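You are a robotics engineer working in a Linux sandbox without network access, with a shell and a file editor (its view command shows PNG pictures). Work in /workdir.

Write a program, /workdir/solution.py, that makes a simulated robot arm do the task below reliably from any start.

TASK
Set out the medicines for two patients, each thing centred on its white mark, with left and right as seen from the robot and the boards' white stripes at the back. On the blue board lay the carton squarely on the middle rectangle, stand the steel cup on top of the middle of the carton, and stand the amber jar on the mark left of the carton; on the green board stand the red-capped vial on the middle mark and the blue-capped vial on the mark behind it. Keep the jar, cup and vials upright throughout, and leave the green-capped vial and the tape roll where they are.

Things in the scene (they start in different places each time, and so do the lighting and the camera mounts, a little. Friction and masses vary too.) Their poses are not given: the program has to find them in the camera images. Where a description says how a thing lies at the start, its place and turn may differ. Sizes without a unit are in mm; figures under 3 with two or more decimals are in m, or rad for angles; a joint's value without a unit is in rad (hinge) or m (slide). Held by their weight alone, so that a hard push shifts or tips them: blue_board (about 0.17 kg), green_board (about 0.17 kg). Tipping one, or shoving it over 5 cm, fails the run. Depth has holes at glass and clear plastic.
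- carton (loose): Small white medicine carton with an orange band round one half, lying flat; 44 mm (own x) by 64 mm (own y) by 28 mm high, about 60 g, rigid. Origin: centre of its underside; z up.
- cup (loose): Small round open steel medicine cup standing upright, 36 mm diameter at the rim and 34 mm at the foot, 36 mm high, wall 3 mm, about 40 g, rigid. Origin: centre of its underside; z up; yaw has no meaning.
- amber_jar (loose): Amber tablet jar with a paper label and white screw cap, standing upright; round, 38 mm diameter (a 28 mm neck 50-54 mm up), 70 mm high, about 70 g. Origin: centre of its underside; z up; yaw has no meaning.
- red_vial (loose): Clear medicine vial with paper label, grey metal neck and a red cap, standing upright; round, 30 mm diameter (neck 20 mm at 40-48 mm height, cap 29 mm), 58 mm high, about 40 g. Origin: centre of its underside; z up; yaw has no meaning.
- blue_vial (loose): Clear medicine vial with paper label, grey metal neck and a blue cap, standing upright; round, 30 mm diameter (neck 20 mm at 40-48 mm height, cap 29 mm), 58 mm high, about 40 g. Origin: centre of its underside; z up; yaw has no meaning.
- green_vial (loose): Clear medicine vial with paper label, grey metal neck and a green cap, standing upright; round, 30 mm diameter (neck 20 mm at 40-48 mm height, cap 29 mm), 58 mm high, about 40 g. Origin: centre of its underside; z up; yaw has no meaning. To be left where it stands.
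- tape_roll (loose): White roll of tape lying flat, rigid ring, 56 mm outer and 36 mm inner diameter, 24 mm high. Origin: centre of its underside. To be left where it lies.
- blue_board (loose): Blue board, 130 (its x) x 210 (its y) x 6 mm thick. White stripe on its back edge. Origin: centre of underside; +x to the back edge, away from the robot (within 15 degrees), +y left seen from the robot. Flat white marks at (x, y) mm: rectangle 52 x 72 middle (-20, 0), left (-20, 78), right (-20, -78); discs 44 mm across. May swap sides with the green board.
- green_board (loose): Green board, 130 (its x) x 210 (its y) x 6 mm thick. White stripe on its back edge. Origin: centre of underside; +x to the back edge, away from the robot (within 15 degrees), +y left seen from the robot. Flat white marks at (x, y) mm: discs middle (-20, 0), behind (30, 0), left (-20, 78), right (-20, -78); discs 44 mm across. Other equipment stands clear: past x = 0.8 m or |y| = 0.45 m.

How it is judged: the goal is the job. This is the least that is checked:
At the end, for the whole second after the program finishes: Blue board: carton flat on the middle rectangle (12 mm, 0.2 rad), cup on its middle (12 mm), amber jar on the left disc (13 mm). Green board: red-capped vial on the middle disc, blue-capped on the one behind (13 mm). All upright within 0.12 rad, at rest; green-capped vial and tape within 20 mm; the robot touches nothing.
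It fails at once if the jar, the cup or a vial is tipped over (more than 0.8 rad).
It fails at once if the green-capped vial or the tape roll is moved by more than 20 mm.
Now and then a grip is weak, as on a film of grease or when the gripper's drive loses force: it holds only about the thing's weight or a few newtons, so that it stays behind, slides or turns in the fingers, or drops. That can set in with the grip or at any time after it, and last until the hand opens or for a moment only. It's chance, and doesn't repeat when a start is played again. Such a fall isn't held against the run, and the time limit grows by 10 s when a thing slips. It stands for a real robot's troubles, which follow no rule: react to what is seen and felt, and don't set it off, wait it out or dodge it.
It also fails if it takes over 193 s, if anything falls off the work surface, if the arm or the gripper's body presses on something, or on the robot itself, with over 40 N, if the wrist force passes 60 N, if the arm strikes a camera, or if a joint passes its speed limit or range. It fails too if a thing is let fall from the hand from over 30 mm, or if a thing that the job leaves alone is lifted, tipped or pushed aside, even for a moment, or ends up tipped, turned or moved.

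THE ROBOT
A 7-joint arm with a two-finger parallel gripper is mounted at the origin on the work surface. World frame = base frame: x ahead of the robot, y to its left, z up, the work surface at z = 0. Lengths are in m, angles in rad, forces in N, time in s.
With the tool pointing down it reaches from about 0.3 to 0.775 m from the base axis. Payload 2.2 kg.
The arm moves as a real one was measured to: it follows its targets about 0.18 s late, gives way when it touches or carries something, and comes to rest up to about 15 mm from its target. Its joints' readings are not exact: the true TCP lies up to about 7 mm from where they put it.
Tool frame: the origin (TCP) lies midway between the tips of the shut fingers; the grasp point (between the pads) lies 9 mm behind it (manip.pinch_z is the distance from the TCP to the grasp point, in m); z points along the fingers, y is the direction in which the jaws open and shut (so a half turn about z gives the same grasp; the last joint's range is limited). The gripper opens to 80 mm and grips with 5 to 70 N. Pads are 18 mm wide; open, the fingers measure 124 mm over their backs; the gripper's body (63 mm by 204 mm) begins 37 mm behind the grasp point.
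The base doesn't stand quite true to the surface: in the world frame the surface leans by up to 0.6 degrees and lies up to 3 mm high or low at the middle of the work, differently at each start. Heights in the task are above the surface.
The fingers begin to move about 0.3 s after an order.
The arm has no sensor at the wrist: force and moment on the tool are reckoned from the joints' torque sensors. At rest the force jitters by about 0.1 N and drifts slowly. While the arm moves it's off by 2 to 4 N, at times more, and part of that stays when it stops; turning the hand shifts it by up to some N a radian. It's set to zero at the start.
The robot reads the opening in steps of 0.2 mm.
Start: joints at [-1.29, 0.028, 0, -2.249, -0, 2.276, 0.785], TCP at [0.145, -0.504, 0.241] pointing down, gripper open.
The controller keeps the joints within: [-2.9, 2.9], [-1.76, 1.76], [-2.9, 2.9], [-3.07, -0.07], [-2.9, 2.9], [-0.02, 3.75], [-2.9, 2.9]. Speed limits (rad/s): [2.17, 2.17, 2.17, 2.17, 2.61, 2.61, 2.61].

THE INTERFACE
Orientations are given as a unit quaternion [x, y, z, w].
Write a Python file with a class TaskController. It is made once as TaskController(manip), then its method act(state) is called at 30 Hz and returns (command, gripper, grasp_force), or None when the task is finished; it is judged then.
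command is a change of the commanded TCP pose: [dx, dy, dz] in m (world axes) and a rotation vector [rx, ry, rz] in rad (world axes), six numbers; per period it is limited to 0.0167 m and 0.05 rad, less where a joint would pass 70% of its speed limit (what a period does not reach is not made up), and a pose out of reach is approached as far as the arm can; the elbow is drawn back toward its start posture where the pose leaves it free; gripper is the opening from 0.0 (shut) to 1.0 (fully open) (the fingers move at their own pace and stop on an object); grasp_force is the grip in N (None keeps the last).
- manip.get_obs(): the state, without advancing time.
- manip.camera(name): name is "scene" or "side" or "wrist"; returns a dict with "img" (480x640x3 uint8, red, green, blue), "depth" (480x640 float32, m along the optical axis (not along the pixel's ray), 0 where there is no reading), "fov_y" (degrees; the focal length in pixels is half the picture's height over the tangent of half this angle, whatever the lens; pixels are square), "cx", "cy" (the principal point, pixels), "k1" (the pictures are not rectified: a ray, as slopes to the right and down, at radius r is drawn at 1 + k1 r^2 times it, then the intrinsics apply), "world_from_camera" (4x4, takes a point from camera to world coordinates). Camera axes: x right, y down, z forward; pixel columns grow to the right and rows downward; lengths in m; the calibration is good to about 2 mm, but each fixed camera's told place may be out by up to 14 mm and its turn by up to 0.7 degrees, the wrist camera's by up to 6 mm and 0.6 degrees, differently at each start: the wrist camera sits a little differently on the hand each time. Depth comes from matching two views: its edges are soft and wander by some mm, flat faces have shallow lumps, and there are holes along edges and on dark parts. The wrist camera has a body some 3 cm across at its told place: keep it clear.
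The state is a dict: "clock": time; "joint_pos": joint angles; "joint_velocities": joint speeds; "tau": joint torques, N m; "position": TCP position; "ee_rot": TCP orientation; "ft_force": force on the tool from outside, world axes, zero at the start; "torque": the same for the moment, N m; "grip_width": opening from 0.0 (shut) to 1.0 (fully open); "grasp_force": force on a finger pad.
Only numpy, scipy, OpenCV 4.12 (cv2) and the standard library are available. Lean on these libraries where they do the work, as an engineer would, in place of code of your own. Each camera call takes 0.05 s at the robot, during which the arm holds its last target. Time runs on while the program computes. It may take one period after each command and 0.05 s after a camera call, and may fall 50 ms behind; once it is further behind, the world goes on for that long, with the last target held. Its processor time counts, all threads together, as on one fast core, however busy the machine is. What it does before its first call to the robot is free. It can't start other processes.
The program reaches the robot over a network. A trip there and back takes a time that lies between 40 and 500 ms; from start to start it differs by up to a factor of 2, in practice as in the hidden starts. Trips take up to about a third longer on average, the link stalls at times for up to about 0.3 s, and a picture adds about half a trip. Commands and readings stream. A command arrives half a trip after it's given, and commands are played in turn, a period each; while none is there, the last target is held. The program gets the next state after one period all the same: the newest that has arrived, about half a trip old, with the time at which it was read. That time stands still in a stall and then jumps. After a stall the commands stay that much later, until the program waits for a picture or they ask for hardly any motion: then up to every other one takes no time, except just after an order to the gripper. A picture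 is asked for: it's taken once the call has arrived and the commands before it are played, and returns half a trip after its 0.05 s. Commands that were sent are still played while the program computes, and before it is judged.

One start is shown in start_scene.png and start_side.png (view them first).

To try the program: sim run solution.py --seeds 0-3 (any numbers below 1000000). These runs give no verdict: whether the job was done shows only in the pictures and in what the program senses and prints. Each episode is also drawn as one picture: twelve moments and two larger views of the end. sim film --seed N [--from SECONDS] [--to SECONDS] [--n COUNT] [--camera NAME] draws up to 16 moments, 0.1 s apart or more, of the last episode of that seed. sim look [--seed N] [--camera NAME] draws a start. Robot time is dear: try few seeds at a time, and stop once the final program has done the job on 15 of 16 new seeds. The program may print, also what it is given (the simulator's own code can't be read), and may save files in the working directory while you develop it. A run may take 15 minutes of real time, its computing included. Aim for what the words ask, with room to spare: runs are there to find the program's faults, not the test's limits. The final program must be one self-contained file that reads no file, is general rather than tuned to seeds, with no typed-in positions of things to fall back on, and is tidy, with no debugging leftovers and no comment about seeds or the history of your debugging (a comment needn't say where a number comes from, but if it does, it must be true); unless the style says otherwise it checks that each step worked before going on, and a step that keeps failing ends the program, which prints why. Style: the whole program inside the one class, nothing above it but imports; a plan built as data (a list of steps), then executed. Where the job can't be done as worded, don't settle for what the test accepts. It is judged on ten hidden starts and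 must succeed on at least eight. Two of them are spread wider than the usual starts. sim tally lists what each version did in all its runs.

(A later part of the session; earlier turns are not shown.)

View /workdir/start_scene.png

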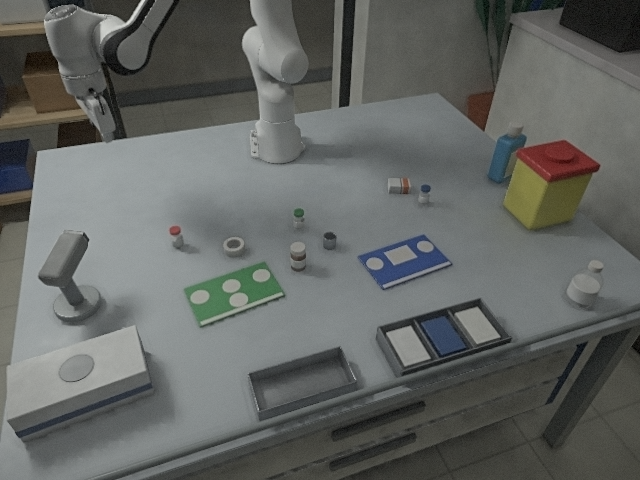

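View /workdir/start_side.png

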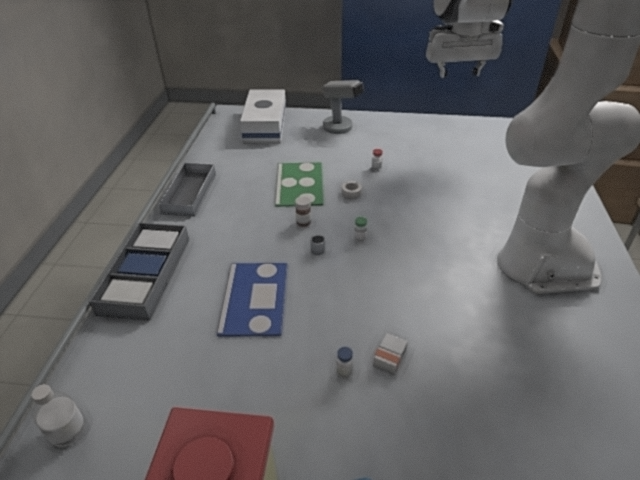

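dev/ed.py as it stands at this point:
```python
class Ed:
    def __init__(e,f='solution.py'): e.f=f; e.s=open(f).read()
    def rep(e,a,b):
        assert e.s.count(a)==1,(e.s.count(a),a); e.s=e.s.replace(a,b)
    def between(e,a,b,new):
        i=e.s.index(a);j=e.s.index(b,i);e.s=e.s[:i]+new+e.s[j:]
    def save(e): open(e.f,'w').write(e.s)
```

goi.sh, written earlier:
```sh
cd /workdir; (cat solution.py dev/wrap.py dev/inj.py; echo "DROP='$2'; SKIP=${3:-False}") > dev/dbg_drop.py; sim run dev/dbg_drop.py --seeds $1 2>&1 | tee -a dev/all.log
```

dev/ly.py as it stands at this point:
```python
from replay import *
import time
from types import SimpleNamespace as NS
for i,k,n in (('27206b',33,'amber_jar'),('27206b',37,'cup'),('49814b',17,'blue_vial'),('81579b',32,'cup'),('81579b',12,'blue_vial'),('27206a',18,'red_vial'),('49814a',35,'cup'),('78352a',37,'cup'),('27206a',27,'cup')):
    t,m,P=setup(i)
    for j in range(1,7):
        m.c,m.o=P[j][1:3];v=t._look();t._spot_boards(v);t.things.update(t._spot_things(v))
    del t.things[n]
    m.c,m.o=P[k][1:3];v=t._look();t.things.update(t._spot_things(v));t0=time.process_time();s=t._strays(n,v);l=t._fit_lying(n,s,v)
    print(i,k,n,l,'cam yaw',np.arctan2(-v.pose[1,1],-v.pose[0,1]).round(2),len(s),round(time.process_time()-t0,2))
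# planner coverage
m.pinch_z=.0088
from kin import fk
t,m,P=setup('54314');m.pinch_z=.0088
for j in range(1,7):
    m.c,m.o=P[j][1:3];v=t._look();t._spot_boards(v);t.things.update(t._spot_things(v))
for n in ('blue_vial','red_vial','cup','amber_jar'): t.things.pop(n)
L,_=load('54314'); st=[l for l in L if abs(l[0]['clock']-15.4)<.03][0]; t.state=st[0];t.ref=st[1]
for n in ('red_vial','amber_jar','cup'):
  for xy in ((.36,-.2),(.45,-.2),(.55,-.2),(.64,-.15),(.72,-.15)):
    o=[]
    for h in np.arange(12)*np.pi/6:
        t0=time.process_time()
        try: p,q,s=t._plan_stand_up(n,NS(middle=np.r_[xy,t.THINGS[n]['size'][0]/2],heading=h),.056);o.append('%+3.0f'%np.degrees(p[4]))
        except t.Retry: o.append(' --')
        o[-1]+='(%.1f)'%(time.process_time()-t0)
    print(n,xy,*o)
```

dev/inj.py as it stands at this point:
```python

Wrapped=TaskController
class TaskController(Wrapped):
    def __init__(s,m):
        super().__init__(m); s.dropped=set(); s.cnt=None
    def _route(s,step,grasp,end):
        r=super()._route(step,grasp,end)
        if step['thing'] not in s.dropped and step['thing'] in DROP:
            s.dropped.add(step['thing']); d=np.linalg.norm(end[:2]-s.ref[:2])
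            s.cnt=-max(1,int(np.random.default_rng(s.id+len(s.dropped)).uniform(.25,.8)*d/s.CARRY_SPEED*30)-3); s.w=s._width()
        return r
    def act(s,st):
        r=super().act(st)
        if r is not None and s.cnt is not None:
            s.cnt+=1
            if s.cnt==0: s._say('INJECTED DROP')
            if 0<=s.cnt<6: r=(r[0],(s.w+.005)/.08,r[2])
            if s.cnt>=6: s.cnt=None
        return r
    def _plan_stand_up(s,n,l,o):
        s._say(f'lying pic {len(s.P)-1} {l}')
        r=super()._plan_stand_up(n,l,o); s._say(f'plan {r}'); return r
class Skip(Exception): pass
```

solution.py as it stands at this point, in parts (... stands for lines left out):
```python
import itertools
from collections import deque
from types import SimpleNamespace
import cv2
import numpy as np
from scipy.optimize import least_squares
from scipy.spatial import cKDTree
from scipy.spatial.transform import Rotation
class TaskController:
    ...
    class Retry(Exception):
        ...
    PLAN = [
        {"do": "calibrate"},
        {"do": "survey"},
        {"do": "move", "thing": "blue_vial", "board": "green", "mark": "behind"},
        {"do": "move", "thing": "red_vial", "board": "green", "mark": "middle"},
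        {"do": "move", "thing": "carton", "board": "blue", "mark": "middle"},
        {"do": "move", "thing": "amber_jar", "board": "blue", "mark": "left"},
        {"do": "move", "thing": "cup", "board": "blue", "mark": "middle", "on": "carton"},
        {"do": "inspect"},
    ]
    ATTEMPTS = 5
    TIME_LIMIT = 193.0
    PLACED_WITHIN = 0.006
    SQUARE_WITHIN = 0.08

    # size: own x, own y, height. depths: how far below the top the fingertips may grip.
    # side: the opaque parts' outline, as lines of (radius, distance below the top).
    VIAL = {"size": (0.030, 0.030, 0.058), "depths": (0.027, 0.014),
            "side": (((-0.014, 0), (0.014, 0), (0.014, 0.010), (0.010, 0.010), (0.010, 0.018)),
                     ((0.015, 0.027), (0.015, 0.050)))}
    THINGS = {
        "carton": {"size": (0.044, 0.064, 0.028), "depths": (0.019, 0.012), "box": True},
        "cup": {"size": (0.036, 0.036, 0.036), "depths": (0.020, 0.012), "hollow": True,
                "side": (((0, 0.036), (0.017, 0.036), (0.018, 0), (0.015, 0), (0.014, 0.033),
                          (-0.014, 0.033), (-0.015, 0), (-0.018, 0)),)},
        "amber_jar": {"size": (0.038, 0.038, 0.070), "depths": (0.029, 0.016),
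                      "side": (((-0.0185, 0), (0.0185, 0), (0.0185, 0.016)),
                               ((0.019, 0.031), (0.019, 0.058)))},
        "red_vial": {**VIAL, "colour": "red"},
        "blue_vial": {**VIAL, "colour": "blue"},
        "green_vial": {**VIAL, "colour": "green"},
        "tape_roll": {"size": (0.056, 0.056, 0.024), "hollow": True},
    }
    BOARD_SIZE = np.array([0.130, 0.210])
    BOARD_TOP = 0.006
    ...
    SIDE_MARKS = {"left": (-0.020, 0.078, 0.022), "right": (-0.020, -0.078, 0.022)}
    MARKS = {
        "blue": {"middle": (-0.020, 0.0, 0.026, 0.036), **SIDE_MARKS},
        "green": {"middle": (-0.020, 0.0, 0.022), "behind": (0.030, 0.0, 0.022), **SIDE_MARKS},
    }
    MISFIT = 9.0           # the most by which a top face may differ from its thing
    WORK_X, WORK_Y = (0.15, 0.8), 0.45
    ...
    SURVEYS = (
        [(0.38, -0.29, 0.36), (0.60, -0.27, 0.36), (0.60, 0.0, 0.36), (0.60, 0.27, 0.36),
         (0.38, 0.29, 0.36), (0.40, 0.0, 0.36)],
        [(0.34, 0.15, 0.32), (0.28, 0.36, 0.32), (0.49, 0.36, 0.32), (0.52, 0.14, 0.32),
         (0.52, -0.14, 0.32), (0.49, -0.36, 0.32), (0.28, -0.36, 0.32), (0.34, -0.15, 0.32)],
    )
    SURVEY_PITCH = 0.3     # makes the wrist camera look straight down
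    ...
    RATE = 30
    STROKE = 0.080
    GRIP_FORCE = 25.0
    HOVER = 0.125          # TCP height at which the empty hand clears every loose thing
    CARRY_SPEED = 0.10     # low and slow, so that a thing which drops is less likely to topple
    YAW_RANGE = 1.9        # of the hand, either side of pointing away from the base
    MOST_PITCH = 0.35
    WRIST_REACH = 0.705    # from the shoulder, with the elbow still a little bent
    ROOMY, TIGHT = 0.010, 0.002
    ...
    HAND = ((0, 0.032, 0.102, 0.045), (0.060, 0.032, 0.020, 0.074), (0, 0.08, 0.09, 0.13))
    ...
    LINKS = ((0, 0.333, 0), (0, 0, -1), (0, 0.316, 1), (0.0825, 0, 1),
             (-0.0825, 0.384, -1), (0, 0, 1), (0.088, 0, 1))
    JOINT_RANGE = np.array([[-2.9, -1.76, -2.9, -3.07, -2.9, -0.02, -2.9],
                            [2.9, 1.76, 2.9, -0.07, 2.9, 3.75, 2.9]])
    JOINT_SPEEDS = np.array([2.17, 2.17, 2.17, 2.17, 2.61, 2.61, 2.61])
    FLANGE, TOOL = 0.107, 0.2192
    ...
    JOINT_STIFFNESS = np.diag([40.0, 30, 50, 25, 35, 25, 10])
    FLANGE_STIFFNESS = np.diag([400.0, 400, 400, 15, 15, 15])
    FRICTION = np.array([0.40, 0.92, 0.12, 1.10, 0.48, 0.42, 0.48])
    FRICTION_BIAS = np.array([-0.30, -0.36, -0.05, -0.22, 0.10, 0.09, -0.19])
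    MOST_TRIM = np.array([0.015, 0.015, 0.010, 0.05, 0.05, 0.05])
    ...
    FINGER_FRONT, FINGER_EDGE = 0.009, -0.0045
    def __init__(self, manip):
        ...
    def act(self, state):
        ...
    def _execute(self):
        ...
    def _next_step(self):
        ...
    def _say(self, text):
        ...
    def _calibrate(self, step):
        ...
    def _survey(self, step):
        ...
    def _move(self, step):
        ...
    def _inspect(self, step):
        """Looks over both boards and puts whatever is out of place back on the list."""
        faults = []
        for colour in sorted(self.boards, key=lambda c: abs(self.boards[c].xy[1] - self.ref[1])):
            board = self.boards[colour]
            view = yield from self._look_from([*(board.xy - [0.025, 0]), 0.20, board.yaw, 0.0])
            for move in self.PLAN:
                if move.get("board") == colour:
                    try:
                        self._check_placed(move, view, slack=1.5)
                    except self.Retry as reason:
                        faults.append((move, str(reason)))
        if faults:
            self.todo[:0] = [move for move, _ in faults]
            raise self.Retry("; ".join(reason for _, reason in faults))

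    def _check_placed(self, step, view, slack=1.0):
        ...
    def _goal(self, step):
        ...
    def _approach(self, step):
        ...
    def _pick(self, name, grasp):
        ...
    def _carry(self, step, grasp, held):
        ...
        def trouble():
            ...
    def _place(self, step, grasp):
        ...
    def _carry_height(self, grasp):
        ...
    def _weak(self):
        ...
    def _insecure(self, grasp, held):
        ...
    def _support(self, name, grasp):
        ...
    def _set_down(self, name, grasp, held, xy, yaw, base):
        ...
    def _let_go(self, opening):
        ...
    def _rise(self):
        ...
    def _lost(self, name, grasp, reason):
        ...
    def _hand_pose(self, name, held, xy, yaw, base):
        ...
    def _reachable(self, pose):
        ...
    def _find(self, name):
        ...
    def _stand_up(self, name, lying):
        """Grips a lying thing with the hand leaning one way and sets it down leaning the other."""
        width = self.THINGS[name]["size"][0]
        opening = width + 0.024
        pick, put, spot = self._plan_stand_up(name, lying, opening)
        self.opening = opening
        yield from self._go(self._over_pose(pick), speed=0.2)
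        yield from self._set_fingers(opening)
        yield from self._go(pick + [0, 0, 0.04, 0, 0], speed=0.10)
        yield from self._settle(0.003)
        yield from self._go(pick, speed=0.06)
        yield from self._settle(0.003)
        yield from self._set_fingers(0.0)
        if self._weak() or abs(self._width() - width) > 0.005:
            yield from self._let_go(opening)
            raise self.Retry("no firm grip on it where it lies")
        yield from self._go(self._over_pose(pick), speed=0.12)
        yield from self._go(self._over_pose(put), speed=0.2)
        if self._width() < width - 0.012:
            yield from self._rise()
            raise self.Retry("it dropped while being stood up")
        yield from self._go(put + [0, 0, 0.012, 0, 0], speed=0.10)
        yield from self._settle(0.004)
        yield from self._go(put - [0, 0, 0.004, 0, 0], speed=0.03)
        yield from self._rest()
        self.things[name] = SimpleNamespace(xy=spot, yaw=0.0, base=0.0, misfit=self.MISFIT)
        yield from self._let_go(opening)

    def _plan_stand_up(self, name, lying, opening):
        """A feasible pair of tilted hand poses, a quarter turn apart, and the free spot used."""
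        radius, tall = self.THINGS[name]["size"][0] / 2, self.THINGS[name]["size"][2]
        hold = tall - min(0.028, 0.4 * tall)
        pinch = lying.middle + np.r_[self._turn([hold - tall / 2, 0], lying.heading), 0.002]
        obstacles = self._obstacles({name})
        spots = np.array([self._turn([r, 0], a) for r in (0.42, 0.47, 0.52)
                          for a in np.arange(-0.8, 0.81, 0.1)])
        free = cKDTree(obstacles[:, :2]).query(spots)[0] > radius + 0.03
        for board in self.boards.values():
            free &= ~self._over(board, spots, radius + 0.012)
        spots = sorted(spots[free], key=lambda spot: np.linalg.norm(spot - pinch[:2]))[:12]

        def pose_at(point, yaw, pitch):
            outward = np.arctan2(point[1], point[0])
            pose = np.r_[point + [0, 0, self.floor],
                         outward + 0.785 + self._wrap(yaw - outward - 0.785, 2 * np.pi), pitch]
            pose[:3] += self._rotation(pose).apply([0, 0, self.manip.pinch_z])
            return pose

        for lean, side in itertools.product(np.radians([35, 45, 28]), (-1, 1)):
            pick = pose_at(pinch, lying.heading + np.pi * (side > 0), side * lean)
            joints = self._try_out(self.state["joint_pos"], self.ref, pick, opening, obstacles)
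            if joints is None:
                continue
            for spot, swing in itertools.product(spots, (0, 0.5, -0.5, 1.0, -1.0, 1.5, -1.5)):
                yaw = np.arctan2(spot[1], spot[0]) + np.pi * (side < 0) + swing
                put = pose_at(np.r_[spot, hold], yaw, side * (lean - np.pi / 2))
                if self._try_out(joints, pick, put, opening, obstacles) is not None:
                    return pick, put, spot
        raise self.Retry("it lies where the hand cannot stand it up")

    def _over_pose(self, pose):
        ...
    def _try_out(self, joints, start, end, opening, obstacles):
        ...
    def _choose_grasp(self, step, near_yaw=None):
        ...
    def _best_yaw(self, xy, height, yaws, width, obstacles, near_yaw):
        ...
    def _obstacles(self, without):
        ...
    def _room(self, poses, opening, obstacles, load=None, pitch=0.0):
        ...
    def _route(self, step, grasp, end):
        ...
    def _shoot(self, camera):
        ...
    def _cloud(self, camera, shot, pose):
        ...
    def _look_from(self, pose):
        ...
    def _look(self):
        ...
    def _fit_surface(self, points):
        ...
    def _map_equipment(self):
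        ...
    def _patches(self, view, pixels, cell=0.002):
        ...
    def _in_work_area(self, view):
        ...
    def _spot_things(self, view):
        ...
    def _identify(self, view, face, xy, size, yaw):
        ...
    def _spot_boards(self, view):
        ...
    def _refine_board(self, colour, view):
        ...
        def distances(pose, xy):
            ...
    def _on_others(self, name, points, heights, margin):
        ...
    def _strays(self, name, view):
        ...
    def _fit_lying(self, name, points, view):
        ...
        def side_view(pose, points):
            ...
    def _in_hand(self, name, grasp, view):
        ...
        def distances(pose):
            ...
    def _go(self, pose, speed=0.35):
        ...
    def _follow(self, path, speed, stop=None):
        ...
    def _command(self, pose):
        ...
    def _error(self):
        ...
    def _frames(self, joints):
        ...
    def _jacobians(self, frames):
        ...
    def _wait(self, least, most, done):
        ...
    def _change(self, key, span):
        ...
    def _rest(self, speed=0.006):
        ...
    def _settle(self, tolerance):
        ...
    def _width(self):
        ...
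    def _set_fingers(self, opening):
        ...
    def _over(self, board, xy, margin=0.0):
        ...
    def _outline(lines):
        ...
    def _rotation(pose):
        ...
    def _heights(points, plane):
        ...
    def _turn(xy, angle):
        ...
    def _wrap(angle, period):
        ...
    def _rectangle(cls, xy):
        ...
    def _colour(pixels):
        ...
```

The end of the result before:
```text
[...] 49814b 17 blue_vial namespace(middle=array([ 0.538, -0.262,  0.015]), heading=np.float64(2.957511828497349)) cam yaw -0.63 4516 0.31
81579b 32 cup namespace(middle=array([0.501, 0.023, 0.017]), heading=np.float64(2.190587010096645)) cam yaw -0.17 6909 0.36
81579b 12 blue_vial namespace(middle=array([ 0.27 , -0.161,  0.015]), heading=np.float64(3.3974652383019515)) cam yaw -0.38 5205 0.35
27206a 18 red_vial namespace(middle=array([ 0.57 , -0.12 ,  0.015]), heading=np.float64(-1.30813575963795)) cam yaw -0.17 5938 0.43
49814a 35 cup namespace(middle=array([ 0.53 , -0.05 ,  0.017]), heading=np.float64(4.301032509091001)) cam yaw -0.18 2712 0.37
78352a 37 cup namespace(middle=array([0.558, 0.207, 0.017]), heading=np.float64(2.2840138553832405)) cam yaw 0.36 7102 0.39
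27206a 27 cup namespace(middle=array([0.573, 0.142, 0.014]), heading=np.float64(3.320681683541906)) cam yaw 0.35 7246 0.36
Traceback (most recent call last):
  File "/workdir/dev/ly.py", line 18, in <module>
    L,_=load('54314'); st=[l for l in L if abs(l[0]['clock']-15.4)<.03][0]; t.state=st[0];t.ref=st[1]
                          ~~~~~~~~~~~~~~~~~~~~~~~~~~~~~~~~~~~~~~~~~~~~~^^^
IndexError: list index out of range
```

```bash
cd /workdir; sed -i "s/abs(l\[0\]\['clock'\]-15.4)<.03/l[0]['clock']>15.2/" dev/ly.py; python3 dev/ly.py | tail -15
```

```text
red_vial (0.36, -0.2) -35(0.0) -35(0.0) -35(0.0) -35(0.0) -35(0.0)  --(0.1)  --(0.1) -35(0.2) -35(0.0) -35(0.0) -35(0.0) -35(0.0)
red_vial (0.45, -0.2) -35(0.0) -35(0.0) -35(0.0) -35(0.0) -35(0.0)  --(0.1)  --(0.1) -35(0.0) -35(0.0) -35(0.0) -35(0.0) -35(0.0)
red_vial (0.55, -0.2) -35(0.0) -35(0.0) -35(0.0) -35(0.0) -35(0.0) -28(0.1) +45(0.1) -35(0.0) -35(0.0) -35(0.0) -35(0.0) -35(0.0)
red_vial (0.64, -0.15) -28(0.0) -35(0.0) -35(0.0) -35(0.0) -35(0.0) -28(0.6) -35(0.0) +45(0.1) -35(0.0) -35(0.0) -35(0.0) -28(0.0)
red_vial (0.72, -0.15)  --(0.0)  --(0.0) -28(0.0) -35(0.0) -35(0.0) -35(0.0) -35(0.0) +45(0.1) -35(0.0) -35(0.0)  --(0.0)  --(0.0)
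amber_jar (0.36, -0.2) -35(0.0) -35(0.0) -35(0.0) -35(0.0) -35(0.0)  --(0.1)  --(0.1) -35(0.2) -35(0.0) -35(0.0) -35(0.0) -35(0.0)
amber_jar (0.45, -0.2) -35(0.0) -35(0.0) -35(0.0) -35(0.0) -35(0.0)  --(0.1)  --(0.1) -35(0.0) -35(0.0) -35(0.0) -35(0.0) -35(0.0)
amber_jar (0.55, -0.2) -35(0.0) -35(0.0) -35(0.0) -35(0.0) -35(0.0) -28(0.1) +45(0.1) -35(0.0) -35(0.0) -35(0.0) -35(0.0) -35(0.0)
amber_jar (0.64, -0.15) -28(0.0) -35(0.0) -35(0.0) -35(0.0) -35(0.0) -28(0.7) -35(0.0) +45(0.1) -35(0.0) -35(0.0) -35(0.0) -28(0.0)
amber_jar (0.72, -0.15)  --(0.0)  --(0.0) -28(0.0) -35(0.0) -35(0.0) -35(0.0) -35(0.0) +45(0.1) -35(0.0) -35(0.0)  --(0.0)  --(0.0)
cup (0.36, -0.2) -35(0.0) -35(0.0) -35(0.0) -35(0.0) -35(0.0)  --(0.1)  --(0.1) -35(0.2) -35(0.0) -35(0.0) -35(0.0) -35(0.0)
cup (0.45, -0.2) -35(0.0) -35(0.0) -35(0.0) -35(0.0) -35(0.0)  --(0.1)  --(0.1) -35(0.0) -35(0.0) -35(0.0) -35(0.0) -35(0.0)
cup (0.55, -0.2) -35(0.0) -35(0.0) -35(0.0) -35(0.0) -35(0.0)  --(0.2)  --(0.2) -35(0.0) -35(0.0) -35(0.0) -35(0.0) -35(0.0)
cup (0.64, -0.15)  --(0.1) -35(0.0) -35(0.0) -35(0.0) -35(0.0)  --(0.6) -35(0.0)  --(0.1) -35(0.0) -35(0.0) -35(0.0)  --(0.1)
cup (0.72, -0.15)  --(0.0)  --(0.0)  --(0.0) -35(0.0) -35(0.0) -35(0.0) -35(0.0)  --(0.1) -35(0.0) -35(0.0)  --(0.0)  --(0.0)
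```

```bash
cd /workdir; python3 - <<'E'
import sys;sys.path.insert(0,'dev')
from ed import Ed
e=Ed()
e.rep('''        self.things[name] = SimpleNamespace(xy=spot, yaw=0.0, base=0.0, misfit=self.MISFIT)
        yield from self._let_go(opening)
''','''        yield from self._let_go(opening)
        if put[4] == pick[4]:
            raise self.Retry("it lay awkwardly and was turned round first")
        self.things[name] = SimpleNamespace(xy=spot, yaw=0.0, base=0.0, misfit=self.MISFIT)
''')
e.rep('''        """A feasible pair of tilted hand poses, a quarter turn apart, and the free spot used."""
''','''        """A feasible pair of tilted hand poses, a quarter turn apart, and the free spot used.

        Failing that, two untilted poses that lay the thing down with its top pointing outward.
        """
''')
e.rep("> radius + 0.03\n","> radius + 0.035\n")
e.rep('''        raise self.Retry("it lies where the hand cannot stand it up")''','''        for flip, spot, swing in itertools.product((0, np.pi), spots[:5], (0.8, -0.8, 0)):
            pick = pose_at(pinch, lying.heading + flip, 0.0)
            put = pose_at(np.r_[spot, radius + 0.004], np.arctan2(spot[1], spot[0]) + swing + flip, 0.0)
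            joints = self._try_out(self.state["joint_pos"], self.ref, pick, opening, obstacles)
            if joints is not None and self._try_out(joints, pick, put, opening, obstacles) is not None:
                return pick, put, spot
        raise self.Retry("it lies where the hand cannot stand it up")''')
e.rep('''        faults = []
''','''        if self.state["clock"] > self.TIME_LIMIT - 10:
            self._say("no time is left for a last look; each thing was checked as it was placed")
            return
        faults = []
''')
e.rep("ATTEMPTS = 5","ATTEMPTS = 6")
e.save()
e=Ed('dev/inj.py')
e.rep("step['thing'] in DROP:","step['thing'] in DROP and len(s.dropped)<3 and not s.stood:")
e.rep("s.cnt=None\n    def _route","s.cnt=None; s.stood=False\n    def _route")
e.rep("        s._say(f'lying","        s.stood=True; s._say(f'lying")
e.save()
E
bash dev/goi.sh 21 "blue_vial red_vial" | grep -v -e "in hand" -e " pick "; bash dev/goi.sh 22 "amber_jar cup" | grep -v -e "in hand" -e " pick " | tail -n +22;  bash dev/goi.sh 23 "cup" | grep -v -e "in hand" -e " pick " | tail -n +15
```

```text
seed 21: ran (139.95 s, 1.18 s of it while the program computed)
  peaks (forces smoothed over 0.04 s; joint_speed as a share of its limit): {'wrist_N': 4.16, 'joint_speed': 0.53}
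  printed:
    id 49814
    [  13.6 s] shift [-1.4357 -0.3743  0.9038] trip 0.18 eq 251 red_vial[ 0.473 -0.159] blue_vial[ 0.467 -0.227] cup[ 0.438 -0.377] green_vial[ 0.595 -0.064] carton[ 0.527 -0.027] tape_roll[0.399 0.19 ] amber_jar[0.37  0.339] green[ 0.642 -0.306] blue[0.677 0.07 ]
    [  19.7 s]   settle 2.4s err [ 0.9  1.1  0.7  0.3 -1.7  7.4] trim [  0.   -1.2   0.7   0.    1.  -10.1]
    [  23.1 s] INJECTED DROP
    [  26.7 s] move blue_vial: it dropped on the way
    [  31.5 s] blue_vial has toppled; standing it up
    [  31.5 s] lying pic 15 namespace(middle=array([ 0.5409, -0.2599,  0.0152]), heading=np.float64(2.918417349116712))
    [  31.5 s] plan (array([ 0.5392, -0.2595,  0.0152,  2.9184, -0.4887]), array([ 0.3815, -0.261 ,  0.0365,  2.5416,  1.0821]), array([ 0.3879, -0.2654]))
    [  37.2 s]   settle 0.5s err [ 1.7 -1.5  0.2 -7.5 -2.9  8.7] trim [  0.   -1.2   0.7   0.    1.  -10.1]
    [  38.7 s]   settle 0.5s err [ 1.9 -1.7 -0.5 -8.3 -2.9  7.7] trim [  0.   -1.2   0.7   0.    1.  -10.1]
    [  45.4 s]   settle 0.5s err [-0.3  2.5  0.7 19.7  3.6 -0.6] trim [  0.   -1.2   0.7   0.    1.  -10.1]
    [  56.2 s]   settle 0.6s err [ 0.6  0.9 -0.1  5.5 -3.6  7. ] trim [  0.   -1.2   0.7   0.    1.  -10.1]
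    [  63.6 s]   settle 0.4s err [ 0.7 -0.2  1.3 -4.9 -2.2 11. ] trim [  0.   -1.2   0.7   0.    1.  -10.1]
    [  67.0 s] blue_vial is in place, 0.7 mm and 0.00 rad off
    [  71.0 s]   settle 0.6s err [-0.2 -0.4 -0.1 -5.3  2.  14.2] trim [  0.   -1.2   0.7   0.    1.  -10.1]
    [  78.1 s]   settle 1.1s err [-1.  -0.1 -1.5  0.2  2.1  7.7] trim [ 2.  -1.   1.4  2.9 -4.4 -9.1]
    [  81.5 s] red_vial is in place, 1.2 mm and 0.00 rad off
    [  85.8 s]   settle 0.6s err [-1.7  0.  -0.9 -8.8  5.3 10.5] trim [ 2.  -1.   1.4  2.9 -4.4 -9.1]
    [  91.8 s]   settle 0.4s err [0.2 0.8 0.1 1.9 1.3 2.5] trim [ 2.  -1.   1.4  2.9 -4.4 -9.1]
    [  95.2 s] carton is in place, 3.2 mm and 0.01 rad off
    [ 100.1 s]   settle 1.3s err [-0.6 -0.5 -0.2  0.7  6.2  0.8] trim [-0.2  1.   1.3 -0.1 -4.6  1.7]
    [ 108.4 s]   settle 0.6s err [ 0.1  0.6 -0.2 11.1  8.3 -4.4] trim [-0.2  1.   1.3 -0.1 -4.6  1.7]
    [ 111.7 s] amber_jar is in place, 0.1 mm and 0.00 rad off
    [ 118.2 s]   settle 2.0s err [ 0.3  0.  -0.1  0.4 -0.7 -7.4] trim [ 0.8 -1.4 -1.3 -1.   2.3 -1.7]
    [ 130.8 s]   settle 3.3s err [ 0.   0.1 -0.  -0.6 -0.1 -1.2] trim [-0.7 -0.3  0.8  7.8  0.2 -2.5]
    [ 134.1 s] cup is in place, 4.0 mm and 0.00 rad off
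    [ 135.9 s] carton is in place, 3.1 mm and 0.00 rad off
    [ 135.9 s] amber_jar is in place, 0.8 mm and 0.00 rad off
    [ 135.9 s] cup is in place, 4.0 mm and 0.00 rad off
    [ 138.4 s] blue_vial is in place, 1.1 mm and 0.00 rad off
    [ 138.4 s] red_vial is in place, 1.5 mm and 0.00 rad off
    [ 138.4 s] the medicines are set out
seed 21 drawn, picture: /workdir/pics/film_26_21.png
1 run
    [  90.7 s]   settle 0.5s err [  2.5  -1.3   0.6  -5.6 -14.6   4.2] trim [-0.3 -0.   0.5  7.3  4.5 -8.1]
    [  92.8 s]   settle 1.3s err [ 0.4 -0.2 -1.  -2.3  0.4 -1.8] trim [  2.4  -1.6   0.4   1.7 -10.   -4.6]
    [ 103.6 s]   settle 1.3s err [-2.2  0.8  0.5 -4.  17.3 -3.2] trim [ 1.5 -0.9  0.6 13.7 -7.7 -3. ]
    [ 114.3 s]   settle 0.6s err [-0.8  0.6  0.1 -8.4  4.7  0.2] trim [ 1.5 -0.9  0.6 13.7 -7.7 -3. ]
    [ 116.5 s]   HIGH route 0.055
    [ 129.8 s]   settle 2.7s err [ 0.3 -0.4  0.5 -3.2 -3.  -1.3] trim [-0.3  2.3 -0.   8.6  6.5 -2.4]
    [ 133.2 s] amber_jar is in place, 1.1 mm and 0.00 rad off
    [ 137.4 s]   settle 0.6s err [ -0.2  -2.    0.5 -11.6  -5.8   7.8] trim [-0.3  2.3 -0.   8.6  6.5 -2.4]
    [ 139.6 s]   HIGH route 0.024
    [ 143.9 s]   settle 0.5s err [ 0.5 -0.4  0.3 -8.1 -7.1  1.4] trim [-0.3  2.3 -0.   8.6  6.5 -2.4]
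    [ 147.3 s] cup is in place, 2.4 mm and 0.00 rad off
    [ 149.2 s] carton is in place, 1.4 mm and 0.00 rad off
    [ 149.2 s] amber_jar is in place, 1.3 mm and 0.00 rad off
    [ 149.2 s] cup is in place, 3.0 mm and 0.00 rad off
    [ 151.8 s] blue_vial is in place, 0.8 mm and 0.00 rad off
    [ 151.8 s] red_vial is in place, 1.4 mm and 0.00 rad off
    [ 151.8 s] the medicines are set out
seed 22 drawn, picture: /workdir/pics/film_27_22.png
1 run
    [  75.7 s]   settle 1.4s err [-0.1  0.1 -1.1  1.4  2.2 -2.5] trim [ 0.3 -1.6  0.9 -5.4  0.9  1.1]
    [  83.0 s]   settle 0.7s err [ 1.   0.8  0.9  5.4 -2.8 -3.5] trim [ 0.3 -1.6  0.9 -5.4  0.9  1.1]
    [  86.5 s] amber_jar is in place, 1.6 mm and 0.00 rad off
    [  91.4 s]   settle 0.7s err [-0.4  1.6 -0.2  1.9 -1.6  0.1] trim [ 0.3 -1.6  0.9 -5.4  0.9  1.1]
    [  93.7 s]   HIGH route 0.084
    [  95.7 s] INJECTED DROP
    [  99.2 s] move cup: it dropped on the way
    [ 104.5 s] cup has toppled; standing it up
    [ 104.5 s] lying pic 31 namespace(middle=array([0.4276, 0.1261, 0.0168]), heading=np.float64(3.0962425651241348))
    [ 104.5 s] plan (array([ 0.429 ,  0.126 ,  0.0168,  3.0962, -0.6109]), array([0.3942, 0.1256, 0.0218, 2.9416, 0.9599]), array([0.4012, 0.1241]))
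    [ 110.4 s]   settle 0.8s err [ 0.8  1.1  0.3 -6.7 -3.9 15.6] trim [ 0.3 -1.6  0.9 -5.4  0.9  1.1]
    [ 112.1 s]   settle 0.7s err [ 1.9  1.4  0.2 -5.4 -4.6 17.9] trim [ 0.3 -1.6  0.9 -5.4  0.9  1.1]
    [ 120.0 s]   settle 0.6s err [-1.6  0.5  0.3  5.9 13.2 -1.2] trim [ 0.3 -1.6  0.9 -5.4  0.9  1.1]
    [ 131.1 s]   settle 0.7s err [-0.3  1.5 -0.   0.2 -1.8  2. ] trim [ 0.3 -1.6  0.9 -5.4  0.9  1.1]
    [ 133.4 s]   HIGH route 0.084
    [ 142.9 s]   settle 0.5s err [-0.  -0.7 -1.3 -9.7  3.9 -9.9] trim [ 0.3 -1.6  0.9 -5.4  0.9  1.1]
    [ 146.3 s] cup is in place, 0.9 mm and 0.00 rad off
    [ 148.4 s] carton is in place, 2.1 mm and 0.01 rad off
    [ 148.4 s] amber_jar is in place, 1.0 mm and 0.00 rad off
    [ 148.4 s] cup is in place, 1.3 mm and 0.00 rad off
    [ 151.5 s] blue_vial is in place, 2.1 mm and 0.00 rad off
    [ 151.5 s] red_vial is in place, 0.3 mm and 0.00 rad off
    [ 151.5 s] the medicines are set out
seed 23 drawn, picture: /workdir/pics/film_28_23.png
1 run
```

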